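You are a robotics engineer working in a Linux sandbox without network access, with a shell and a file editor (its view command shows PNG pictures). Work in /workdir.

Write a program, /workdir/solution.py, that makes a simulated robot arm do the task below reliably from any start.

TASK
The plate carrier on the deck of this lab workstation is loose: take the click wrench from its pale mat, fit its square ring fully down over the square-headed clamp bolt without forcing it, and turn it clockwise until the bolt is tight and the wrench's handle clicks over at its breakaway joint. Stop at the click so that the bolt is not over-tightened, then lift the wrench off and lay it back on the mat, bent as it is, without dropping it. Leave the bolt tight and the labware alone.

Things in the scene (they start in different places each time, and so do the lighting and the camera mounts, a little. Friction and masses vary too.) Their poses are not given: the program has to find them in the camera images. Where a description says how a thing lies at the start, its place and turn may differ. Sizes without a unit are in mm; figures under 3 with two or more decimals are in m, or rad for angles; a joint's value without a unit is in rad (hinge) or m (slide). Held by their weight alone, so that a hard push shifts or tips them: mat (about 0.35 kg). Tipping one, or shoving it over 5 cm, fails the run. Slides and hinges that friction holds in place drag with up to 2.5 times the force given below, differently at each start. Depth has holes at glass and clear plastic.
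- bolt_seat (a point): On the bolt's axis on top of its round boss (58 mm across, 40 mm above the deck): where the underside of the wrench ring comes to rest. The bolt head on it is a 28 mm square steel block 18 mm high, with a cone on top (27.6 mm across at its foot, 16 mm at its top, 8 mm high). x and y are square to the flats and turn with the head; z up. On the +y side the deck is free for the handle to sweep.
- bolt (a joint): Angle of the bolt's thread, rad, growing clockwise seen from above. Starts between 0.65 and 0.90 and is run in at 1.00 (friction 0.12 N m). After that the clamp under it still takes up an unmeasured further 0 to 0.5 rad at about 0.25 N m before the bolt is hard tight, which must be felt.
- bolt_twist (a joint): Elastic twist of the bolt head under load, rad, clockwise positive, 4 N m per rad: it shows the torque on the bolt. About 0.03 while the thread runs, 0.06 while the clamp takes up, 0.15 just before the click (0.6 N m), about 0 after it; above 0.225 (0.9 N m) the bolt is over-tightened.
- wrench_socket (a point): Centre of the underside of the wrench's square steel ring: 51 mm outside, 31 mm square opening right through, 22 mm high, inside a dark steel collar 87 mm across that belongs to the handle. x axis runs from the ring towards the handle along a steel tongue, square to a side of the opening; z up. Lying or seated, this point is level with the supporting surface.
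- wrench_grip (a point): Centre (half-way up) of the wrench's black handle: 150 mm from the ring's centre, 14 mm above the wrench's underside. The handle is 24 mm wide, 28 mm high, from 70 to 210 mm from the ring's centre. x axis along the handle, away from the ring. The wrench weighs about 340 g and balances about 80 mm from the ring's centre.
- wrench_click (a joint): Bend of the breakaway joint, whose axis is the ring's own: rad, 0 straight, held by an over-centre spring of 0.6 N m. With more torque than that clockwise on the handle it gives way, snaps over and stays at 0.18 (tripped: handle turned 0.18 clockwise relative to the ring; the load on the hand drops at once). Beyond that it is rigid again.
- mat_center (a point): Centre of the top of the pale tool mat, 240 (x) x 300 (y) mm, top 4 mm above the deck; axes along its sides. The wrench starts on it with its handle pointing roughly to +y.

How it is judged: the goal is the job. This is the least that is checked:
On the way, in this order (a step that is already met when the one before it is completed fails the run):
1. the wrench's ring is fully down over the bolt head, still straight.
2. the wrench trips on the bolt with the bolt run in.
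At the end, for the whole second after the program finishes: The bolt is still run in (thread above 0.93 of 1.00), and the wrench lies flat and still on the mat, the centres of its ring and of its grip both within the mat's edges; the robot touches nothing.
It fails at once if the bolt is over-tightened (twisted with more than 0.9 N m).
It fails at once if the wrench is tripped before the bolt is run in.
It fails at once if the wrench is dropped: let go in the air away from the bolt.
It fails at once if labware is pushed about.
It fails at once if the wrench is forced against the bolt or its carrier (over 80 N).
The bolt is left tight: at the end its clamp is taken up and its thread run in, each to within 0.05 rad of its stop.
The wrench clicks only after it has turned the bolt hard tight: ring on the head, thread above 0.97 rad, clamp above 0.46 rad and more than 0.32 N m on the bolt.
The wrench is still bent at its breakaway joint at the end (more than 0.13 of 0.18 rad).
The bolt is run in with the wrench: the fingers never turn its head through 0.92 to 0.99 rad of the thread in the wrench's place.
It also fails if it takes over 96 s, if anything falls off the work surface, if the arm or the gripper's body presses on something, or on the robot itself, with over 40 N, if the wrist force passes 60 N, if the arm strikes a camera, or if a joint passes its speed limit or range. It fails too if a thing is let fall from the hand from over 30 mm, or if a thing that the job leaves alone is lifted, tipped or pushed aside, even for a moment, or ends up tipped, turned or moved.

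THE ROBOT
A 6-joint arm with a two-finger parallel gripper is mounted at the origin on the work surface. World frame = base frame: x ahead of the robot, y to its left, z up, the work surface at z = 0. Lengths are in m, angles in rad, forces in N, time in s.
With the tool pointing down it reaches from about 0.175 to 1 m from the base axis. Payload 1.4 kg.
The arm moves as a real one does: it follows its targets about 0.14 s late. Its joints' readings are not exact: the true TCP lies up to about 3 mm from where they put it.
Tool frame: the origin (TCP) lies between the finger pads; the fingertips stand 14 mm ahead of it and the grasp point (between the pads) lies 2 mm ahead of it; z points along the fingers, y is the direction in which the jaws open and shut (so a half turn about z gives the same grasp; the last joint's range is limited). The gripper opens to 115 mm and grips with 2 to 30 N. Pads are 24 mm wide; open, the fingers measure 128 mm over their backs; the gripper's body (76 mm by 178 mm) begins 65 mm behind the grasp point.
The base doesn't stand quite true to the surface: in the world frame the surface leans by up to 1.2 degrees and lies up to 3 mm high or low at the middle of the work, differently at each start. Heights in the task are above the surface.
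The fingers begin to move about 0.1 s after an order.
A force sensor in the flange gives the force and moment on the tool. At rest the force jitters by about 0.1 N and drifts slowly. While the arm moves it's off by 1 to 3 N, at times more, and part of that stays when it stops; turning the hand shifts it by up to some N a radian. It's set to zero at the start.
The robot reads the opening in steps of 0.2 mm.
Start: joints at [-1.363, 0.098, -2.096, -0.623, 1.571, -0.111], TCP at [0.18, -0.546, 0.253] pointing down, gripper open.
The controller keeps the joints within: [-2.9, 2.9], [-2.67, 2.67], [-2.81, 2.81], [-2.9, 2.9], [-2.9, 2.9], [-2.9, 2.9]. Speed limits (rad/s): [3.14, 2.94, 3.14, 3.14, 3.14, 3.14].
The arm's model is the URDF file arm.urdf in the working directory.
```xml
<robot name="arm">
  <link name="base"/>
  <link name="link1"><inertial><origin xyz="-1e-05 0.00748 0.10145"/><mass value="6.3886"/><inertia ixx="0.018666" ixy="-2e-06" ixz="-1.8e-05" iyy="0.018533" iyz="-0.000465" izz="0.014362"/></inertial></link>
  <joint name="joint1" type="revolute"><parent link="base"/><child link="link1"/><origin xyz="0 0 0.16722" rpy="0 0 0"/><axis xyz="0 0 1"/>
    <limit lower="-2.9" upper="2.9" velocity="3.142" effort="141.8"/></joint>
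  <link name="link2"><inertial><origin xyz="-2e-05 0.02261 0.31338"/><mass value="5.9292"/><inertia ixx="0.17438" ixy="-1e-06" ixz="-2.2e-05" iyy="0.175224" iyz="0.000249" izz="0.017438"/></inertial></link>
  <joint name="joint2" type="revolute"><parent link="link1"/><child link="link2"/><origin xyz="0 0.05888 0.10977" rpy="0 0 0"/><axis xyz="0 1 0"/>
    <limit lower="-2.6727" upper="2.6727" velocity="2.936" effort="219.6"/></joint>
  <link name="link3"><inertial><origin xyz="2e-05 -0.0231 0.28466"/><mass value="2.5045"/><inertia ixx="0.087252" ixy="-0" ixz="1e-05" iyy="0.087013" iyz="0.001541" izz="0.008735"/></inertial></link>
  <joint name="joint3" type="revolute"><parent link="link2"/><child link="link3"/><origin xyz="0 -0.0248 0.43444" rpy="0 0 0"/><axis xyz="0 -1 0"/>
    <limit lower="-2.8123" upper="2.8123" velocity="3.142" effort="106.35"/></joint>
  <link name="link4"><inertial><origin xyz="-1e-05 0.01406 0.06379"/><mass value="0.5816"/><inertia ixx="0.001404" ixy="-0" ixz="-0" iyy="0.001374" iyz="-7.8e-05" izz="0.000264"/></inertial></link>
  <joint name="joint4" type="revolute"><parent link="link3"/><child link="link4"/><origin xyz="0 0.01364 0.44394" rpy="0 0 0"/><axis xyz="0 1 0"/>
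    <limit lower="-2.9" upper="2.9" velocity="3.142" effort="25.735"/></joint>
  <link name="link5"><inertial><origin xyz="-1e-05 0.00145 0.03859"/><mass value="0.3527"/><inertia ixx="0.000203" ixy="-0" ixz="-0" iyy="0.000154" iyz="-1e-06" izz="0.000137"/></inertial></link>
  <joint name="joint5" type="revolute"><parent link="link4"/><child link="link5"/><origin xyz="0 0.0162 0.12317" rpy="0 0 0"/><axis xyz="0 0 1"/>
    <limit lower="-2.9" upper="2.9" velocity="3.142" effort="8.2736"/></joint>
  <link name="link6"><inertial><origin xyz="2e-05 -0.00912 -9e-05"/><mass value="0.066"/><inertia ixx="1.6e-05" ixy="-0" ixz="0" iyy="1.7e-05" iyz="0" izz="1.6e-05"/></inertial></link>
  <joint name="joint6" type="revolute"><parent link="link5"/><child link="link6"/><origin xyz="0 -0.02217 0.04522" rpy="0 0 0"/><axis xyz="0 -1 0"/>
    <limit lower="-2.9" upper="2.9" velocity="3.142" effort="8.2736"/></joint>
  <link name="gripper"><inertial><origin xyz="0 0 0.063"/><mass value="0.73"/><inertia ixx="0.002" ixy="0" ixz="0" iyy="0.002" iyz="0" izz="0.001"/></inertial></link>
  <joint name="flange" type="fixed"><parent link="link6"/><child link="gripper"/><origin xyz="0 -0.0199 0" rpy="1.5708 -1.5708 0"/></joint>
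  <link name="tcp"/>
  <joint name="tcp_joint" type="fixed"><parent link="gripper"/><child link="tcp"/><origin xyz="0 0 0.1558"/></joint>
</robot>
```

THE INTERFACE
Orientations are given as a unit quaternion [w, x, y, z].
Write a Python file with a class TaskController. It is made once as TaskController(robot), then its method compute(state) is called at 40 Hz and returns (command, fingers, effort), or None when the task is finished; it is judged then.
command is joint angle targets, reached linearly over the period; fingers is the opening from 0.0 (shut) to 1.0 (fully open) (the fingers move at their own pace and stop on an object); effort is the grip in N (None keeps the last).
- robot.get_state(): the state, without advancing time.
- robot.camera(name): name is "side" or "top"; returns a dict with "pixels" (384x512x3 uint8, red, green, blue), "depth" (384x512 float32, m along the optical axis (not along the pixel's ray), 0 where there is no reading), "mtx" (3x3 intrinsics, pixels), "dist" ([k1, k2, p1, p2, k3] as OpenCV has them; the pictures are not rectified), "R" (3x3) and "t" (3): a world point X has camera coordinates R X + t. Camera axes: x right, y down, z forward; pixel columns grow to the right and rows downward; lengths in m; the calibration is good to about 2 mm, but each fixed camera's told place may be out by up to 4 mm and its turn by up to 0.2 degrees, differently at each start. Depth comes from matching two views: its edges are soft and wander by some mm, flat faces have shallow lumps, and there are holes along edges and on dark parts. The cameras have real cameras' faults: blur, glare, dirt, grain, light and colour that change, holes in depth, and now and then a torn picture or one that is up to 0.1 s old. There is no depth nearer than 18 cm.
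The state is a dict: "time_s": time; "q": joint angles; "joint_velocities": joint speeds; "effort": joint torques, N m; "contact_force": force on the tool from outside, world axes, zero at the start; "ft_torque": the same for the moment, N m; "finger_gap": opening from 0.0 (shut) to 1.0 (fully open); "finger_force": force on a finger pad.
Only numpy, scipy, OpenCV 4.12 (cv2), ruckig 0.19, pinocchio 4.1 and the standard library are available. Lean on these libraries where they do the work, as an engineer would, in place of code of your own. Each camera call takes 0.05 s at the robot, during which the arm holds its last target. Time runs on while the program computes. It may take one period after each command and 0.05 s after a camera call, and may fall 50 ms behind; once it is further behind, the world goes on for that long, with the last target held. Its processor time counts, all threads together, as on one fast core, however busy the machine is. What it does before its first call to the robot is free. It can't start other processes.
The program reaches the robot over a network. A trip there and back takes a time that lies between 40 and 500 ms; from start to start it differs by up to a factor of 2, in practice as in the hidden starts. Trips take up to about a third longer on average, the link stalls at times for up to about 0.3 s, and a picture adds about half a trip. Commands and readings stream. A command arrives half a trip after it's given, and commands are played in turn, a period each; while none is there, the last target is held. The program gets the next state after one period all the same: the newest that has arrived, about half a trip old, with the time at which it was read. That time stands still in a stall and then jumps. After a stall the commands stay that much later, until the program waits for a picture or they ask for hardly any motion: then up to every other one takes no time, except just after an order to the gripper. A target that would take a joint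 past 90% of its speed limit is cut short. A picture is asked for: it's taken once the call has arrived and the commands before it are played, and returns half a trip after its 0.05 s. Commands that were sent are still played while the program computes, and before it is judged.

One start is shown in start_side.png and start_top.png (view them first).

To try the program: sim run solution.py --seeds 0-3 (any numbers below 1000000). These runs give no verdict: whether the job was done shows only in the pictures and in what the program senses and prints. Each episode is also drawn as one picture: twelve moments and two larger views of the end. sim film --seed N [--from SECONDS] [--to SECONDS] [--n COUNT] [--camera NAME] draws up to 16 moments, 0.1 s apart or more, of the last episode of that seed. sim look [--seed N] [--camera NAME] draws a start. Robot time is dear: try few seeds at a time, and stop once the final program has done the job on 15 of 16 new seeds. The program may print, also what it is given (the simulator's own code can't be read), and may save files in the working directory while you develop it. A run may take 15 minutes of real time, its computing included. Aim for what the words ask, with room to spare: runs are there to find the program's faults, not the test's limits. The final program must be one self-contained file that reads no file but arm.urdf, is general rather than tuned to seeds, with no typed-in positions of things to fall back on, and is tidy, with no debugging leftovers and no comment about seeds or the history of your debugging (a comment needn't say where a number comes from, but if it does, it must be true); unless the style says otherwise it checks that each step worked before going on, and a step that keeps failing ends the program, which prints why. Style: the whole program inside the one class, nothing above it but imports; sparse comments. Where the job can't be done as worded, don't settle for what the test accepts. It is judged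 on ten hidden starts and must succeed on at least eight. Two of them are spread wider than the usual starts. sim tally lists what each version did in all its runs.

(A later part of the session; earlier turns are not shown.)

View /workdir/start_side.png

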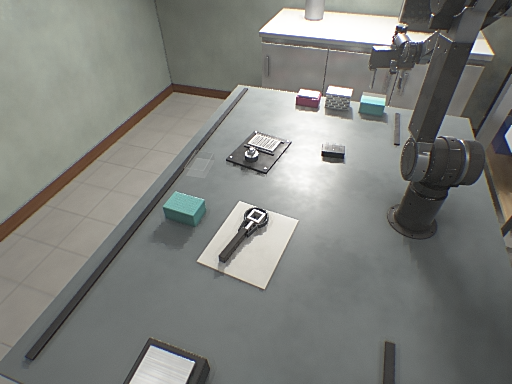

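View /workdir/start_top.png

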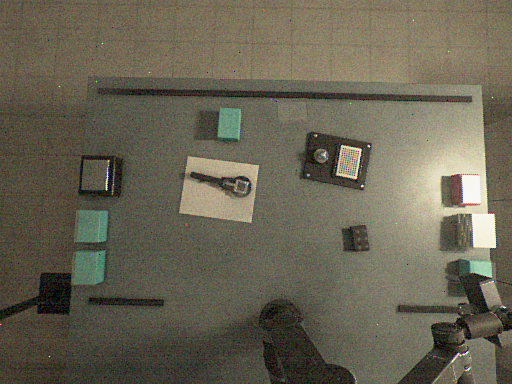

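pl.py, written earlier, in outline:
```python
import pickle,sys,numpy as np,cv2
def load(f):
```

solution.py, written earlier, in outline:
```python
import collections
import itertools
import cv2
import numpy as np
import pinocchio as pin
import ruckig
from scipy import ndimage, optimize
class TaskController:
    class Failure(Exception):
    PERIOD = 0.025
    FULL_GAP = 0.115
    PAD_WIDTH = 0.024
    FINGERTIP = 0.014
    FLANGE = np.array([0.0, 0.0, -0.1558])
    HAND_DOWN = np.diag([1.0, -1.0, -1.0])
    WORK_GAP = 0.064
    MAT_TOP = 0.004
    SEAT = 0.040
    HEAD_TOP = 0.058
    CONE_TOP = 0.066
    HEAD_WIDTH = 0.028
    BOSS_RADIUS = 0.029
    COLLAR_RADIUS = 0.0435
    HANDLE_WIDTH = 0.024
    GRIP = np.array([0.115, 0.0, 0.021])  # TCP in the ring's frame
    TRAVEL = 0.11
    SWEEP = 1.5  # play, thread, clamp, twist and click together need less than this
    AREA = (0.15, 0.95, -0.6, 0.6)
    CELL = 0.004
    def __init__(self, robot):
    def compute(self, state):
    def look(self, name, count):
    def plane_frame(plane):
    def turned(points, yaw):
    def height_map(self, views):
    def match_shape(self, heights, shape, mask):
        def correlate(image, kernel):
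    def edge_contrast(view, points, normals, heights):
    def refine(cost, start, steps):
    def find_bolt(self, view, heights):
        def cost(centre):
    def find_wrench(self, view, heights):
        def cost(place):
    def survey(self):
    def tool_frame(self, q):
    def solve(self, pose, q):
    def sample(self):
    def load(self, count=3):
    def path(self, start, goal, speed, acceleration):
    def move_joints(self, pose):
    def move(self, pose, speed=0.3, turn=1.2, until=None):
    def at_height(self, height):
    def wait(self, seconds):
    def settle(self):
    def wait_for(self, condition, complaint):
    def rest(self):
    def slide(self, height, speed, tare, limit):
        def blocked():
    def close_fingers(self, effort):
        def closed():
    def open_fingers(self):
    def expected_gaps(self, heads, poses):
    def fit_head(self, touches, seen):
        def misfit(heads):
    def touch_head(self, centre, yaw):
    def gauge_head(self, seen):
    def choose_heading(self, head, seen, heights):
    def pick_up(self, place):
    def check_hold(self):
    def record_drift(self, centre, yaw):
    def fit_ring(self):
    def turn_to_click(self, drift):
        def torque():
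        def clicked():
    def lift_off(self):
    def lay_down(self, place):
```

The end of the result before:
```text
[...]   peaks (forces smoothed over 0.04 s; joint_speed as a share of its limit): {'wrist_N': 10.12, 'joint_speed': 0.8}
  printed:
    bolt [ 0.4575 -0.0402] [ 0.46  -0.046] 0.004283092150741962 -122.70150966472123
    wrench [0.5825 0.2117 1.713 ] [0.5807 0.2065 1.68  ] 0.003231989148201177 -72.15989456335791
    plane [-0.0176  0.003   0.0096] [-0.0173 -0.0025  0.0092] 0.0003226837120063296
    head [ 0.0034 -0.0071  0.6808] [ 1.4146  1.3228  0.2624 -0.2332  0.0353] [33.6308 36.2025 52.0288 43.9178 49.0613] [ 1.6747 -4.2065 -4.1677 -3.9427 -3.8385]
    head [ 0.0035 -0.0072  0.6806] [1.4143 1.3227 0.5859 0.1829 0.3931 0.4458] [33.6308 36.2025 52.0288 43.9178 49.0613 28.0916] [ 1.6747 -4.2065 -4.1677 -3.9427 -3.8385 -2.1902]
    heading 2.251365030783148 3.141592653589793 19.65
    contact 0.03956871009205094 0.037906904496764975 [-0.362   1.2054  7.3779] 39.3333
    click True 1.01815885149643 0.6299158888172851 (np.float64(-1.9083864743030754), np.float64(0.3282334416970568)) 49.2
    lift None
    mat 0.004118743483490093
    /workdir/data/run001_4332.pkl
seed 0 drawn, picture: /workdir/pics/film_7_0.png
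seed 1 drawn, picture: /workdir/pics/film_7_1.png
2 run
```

```bash
cd /workdir; python pl.py data/run001_4330.pkl 28 50 pics/a.png; python pl.py data/run001_4332.pkl 28 54 pics/b.png
```

View /workdir/pics/a.png

View /workdir/pics/b.png

View /workdir/pics/film_7_0.png

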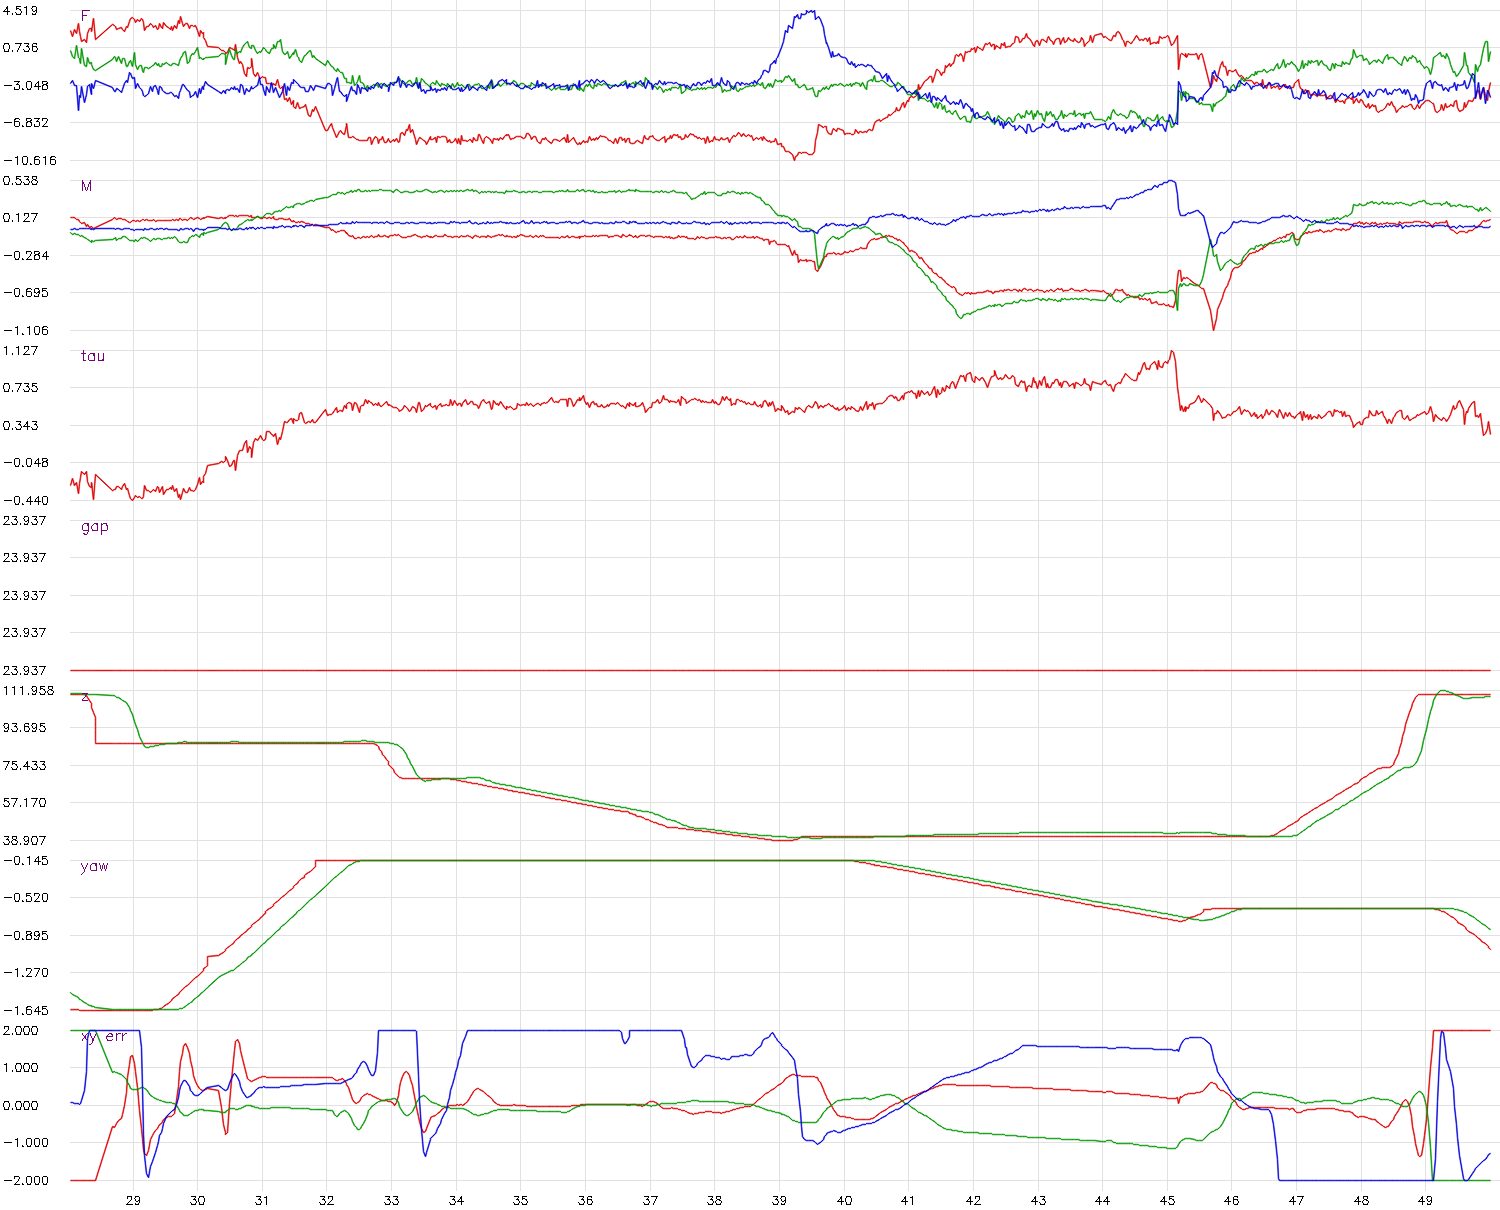

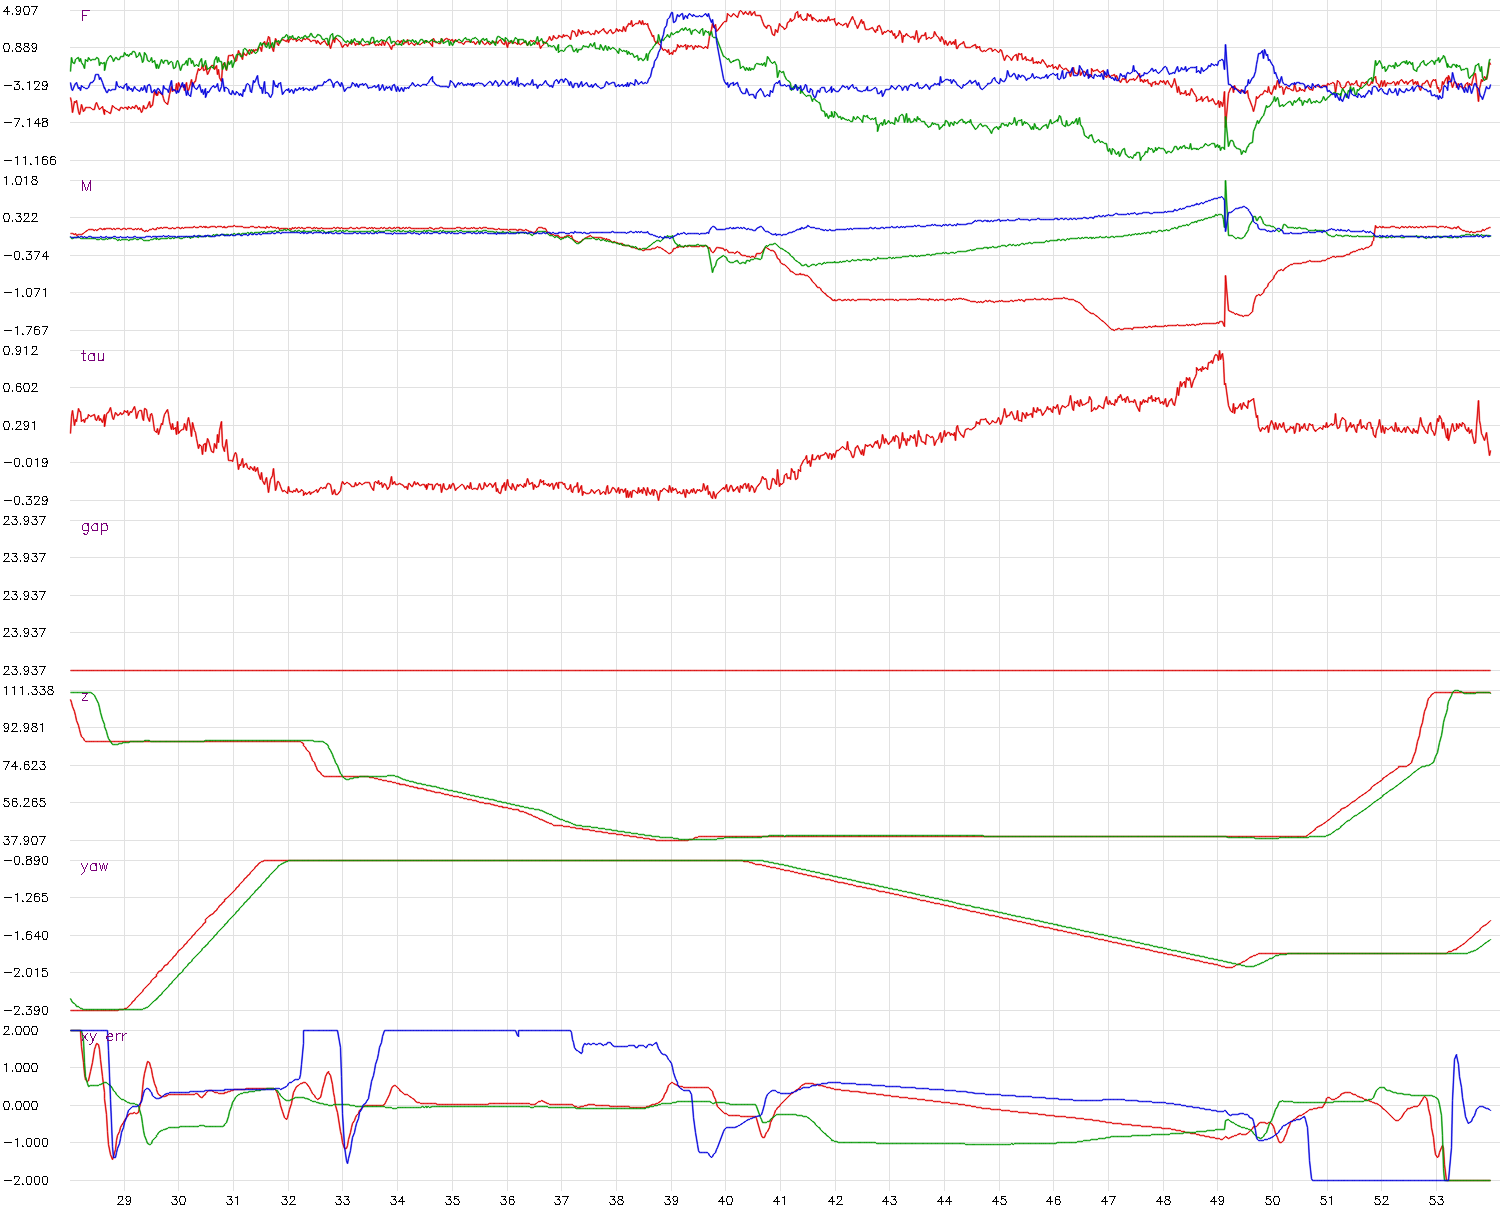

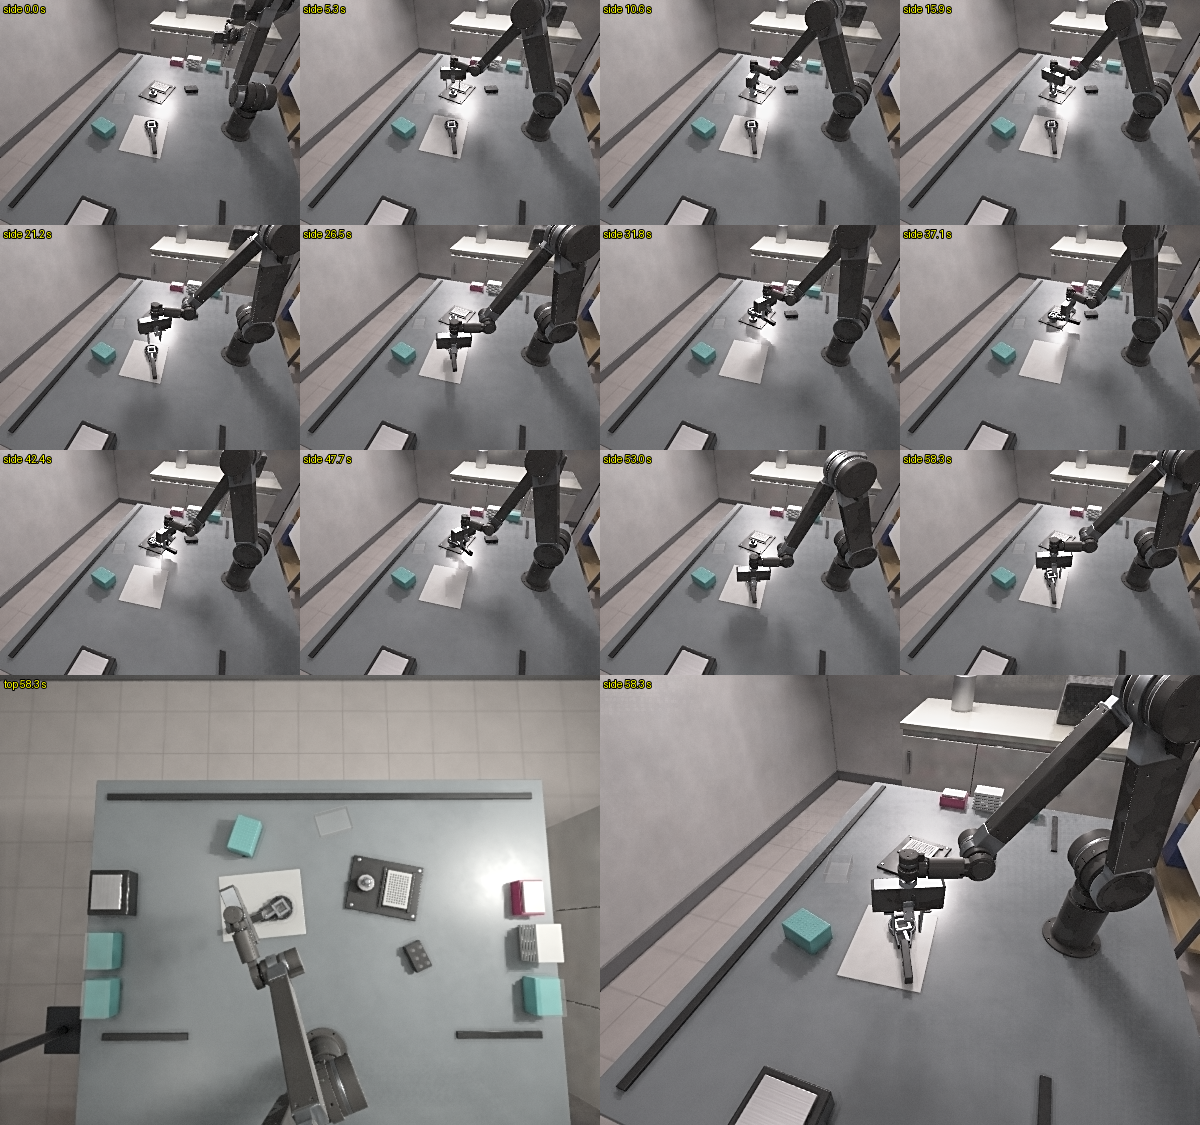

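```bash
cd /workdir; cat > an.py <<'E'
from pl import *
from scipy import ndimage
np.set_printoptions(precision=4,suppress=True,linewidth=160)
pan=[]
for k,f in enumerate(sys.argv[1:]):
    L=load(f); tag=L['tag']
    free=np.array([t.startswith('gauge') for t in tag])&(L['finger_force']==0)
    F,M=L['contact_force'][free],L['ft_torque'][free]
    A=np.vstack([np.c_[0*F[:,0],F[:,2],-F[:,1]],np.c_[-F[:,2],0*F[:,0],F[:,0]],np.c_[F[:,1],-F[:,0],0*F[:,0]]])
    r=np.linalg.lstsq(A[:2*len(F),2:],M.T.ravel()[:2*len(F)],rcond=None)[0]; print(f,r,np.std(A[:2*len(F),2:]@r-M.T.ravel()[:2*len(F)]))
    m=np.array([t.startswith(('record','fit_ring','turn','lift')) for t in tag])
    F,M,yaw,t=L['contact_force'][m],L['ft_torque'][m],L['meas'][m,3],L['time_s'][m]
    h=np.c_[np.cos(yaw),np.sin(yaw)]*np.sign(L['off'][m,:1]); tg=np.c_[-h[:,1],h[:,0]]
    Ft=(F[:,:2]*tg).sum(1); roll=(M[:,:2]*h).sum(1)
    Ft2=(roll-.032*Ft)/(.136)
    plot(t,[('tau',np.c_[L['load'][m,5],M[:,2]+.115*Ft2,M[:,2]]),('Ft',np.c_[Ft,Ft2]),('Fr,Fz',np.c_[(F[:,:2]*h).sum(1),F[:,2]]),('yaw',yaw)],'pics/an%d.png'%k,H=220)
cv2.imwrite('pics/a.png',np.vstack([cv2.imread('pics/an%d.png'%i) for i in range(k+1)]))
E
python an.py data/run001*
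cat > an2.py <<'E'
from pl import *
from solution import TaskController as T
from scipy import optimize
np.set_printoptions(precision=3,suppress=True,linewidth=160)
c=T(None)
sets=[]
for f in sys.argv[1:]:
    L=load(f); tag=L['tag']; tt=[]
    for i in range(1,len(tag)):
        if 'touch_head/close' in tag[i-1] and 'close' not in tag[i]:
            fr=[j for j in range(i-30,i) if L['finger_gap'][j]>L['finger_gap'][i]+.02][-3:]
            tt.append((L['meas'][i],L['finger_gap'][i]*.115,c.turned((L['load'][i-2:i+1].mean(0)-L['load'][fr].mean(0))[:2],-L['meas'][i,3])[1]))
    sets.append(tt)
for pad in (.018,.02,.022,.024):
  for give in (0,.00005,.0001,.00015):
    c.PAD_WIDTH=pad; print(pad,give)
    for tt in sets: c.fit_head([(p,g+give*abs(f),f) for p,g,f in tt],tt[0][0][:2])
E
python an2.py data/run001* | cut -c1-75
```

View /workdir/pics/a.png

```text
data/run001_4330.pkl [-0.0329] 0.016716314806984735
data/run001_4332.pkl [-0.0077] 0.017595237416256643
0.018 0
head [-0.001 -0.002  1.426] [0.414 0.135 0.177 0.772 0.108 0.474] [40.159 4
head [ 0.004 -0.007  0.679] [ 0.306 -0.356  0.611 -0.043  0.551  0.361] [33
0.018 5e-05
head [-0.001 -0.002  1.426] [0.361 0.071 0.079 0.603 0.061 0.263] [40.371 4
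head [ 0.004 -0.008  0.674] [ 0.24  -0.341  0.577 -0.2    0.42   0.219] [33
0.018 0.0001
head [-0.001 -0.002  1.427] [ 0.288  0.027 -0.044  0.448  0.041  0.065] [40
head [ 0.004 -0.008  0.669] [ 0.174 -0.327  0.541 -0.356  0.287  0.077] [33
0.018 0.00015
head [-0.001 -0.002  1.429] [ 0.207 -0.005 -0.175  0.3    0.025 -0.128] [40
head [ 0.004 -0.008  0.663] [ 0.107 -0.313  0.504 -0.509  0.153 -0.065] [33
0.02 0
head [-0.001 -0.002  1.427] [0.351 0.092 0.395 0.762 0.177 0.54 ] [40.159 4
head [ 0.004 -0.007  0.681] [ 0.176 -0.032  0.464  0.04   0.598  0.38 ] [33
0.02 5e-05
head [-0.001 -0.002  1.429] [0.278 0.062 0.259 0.607 0.147 0.351] [40.371 4
head [ 0.004 -0.007  0.681] [ 0.147 -0.145  0.387 -0.063  0.433  0.177] [33
0.02 0.0001
head [-0.001 -0.002  1.431] [0.204 0.033 0.124 0.452 0.117 0.162] [40.583 4
head [ 0.004 -0.007  0.678] [ 0.121 -0.174  0.347 -0.191  0.276  0.001] [33
0.02 0.00015
head [-0.001 -0.002  1.433] [ 0.131  0.005 -0.013  0.297  0.087 -0.026] [40
head [ 0.004 -0.008  0.674] [ 0.059 -0.165  0.312 -0.347  0.144 -0.143] [33
0.022 0
head [-0.001 -0.001  1.426] [0.384 0.078 0.452 0.727 0.189 0.538] [40.159 4
head [ 0.004 -0.007  0.681] [0.74  0.698 0.549 0.102 0.459 0.423] [33.631 3
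0.022 5e-05
head [-0.001 -0.002  1.427] [0.311 0.042 0.31  0.574 0.148 0.348] [40.371 4
head [ 0.004 -0.007  0.681] [0.606 0.536 0.447 0.003 0.324 0.215] [33.714 3
0.022 0.0001
head [-0.001 -0.002  1.43 ] [0.219 0.024 0.157 0.436 0.119 0.169] [40.583 4
head [ 0.004 -0.007  0.681] [ 0.47   0.376  0.344 -0.098  0.188  0.009] [33
0.022 0.00015
head [-0.001 -0.002  1.433] [ 0.129  0.006  0.004  0.298  0.09  -0.009] [40
head [ 0.004 -0.008  0.685] [ 0.362  0.195  0.29  -0.107 -0.006 -0.108] [33
0.024 0
head [-0.001 -0.001  1.426] [0.383 0.077 0.452 0.727 0.188 0.539] [40.159 4
head [ 0.004 -0.007  0.681] [1.417 1.32  0.586 0.185 0.397 0.444] [33.631 3
0.024 5e-05
head [-0.001 -0.002  1.427] [0.32  0.032 0.318 0.566 0.141 0.343] [40.371 4
head [ 0.004 -0.007  0.68 ] [1.274 1.167 0.483 0.077 0.27  0.246] [33.714 3
0.024 0.0001
head [-0.001 -0.002  1.43 ] [0.226 0.019 0.163 0.433 0.114 0.171] [40.583 4
head [ 0.004 -0.008  0.677] [ 1.113  1.028  0.37  -0.061  0.196  0.082] [33
0.024 0.00015
head [-0.001 -0.002  1.433] [ 0.132  0.007  0.009  0.298  0.088 -0.   ] [40
head [ 0.004 -0.008  0.674] [ 0.951  0.89   0.257 -0.201  0.122 -0.081] [33
```

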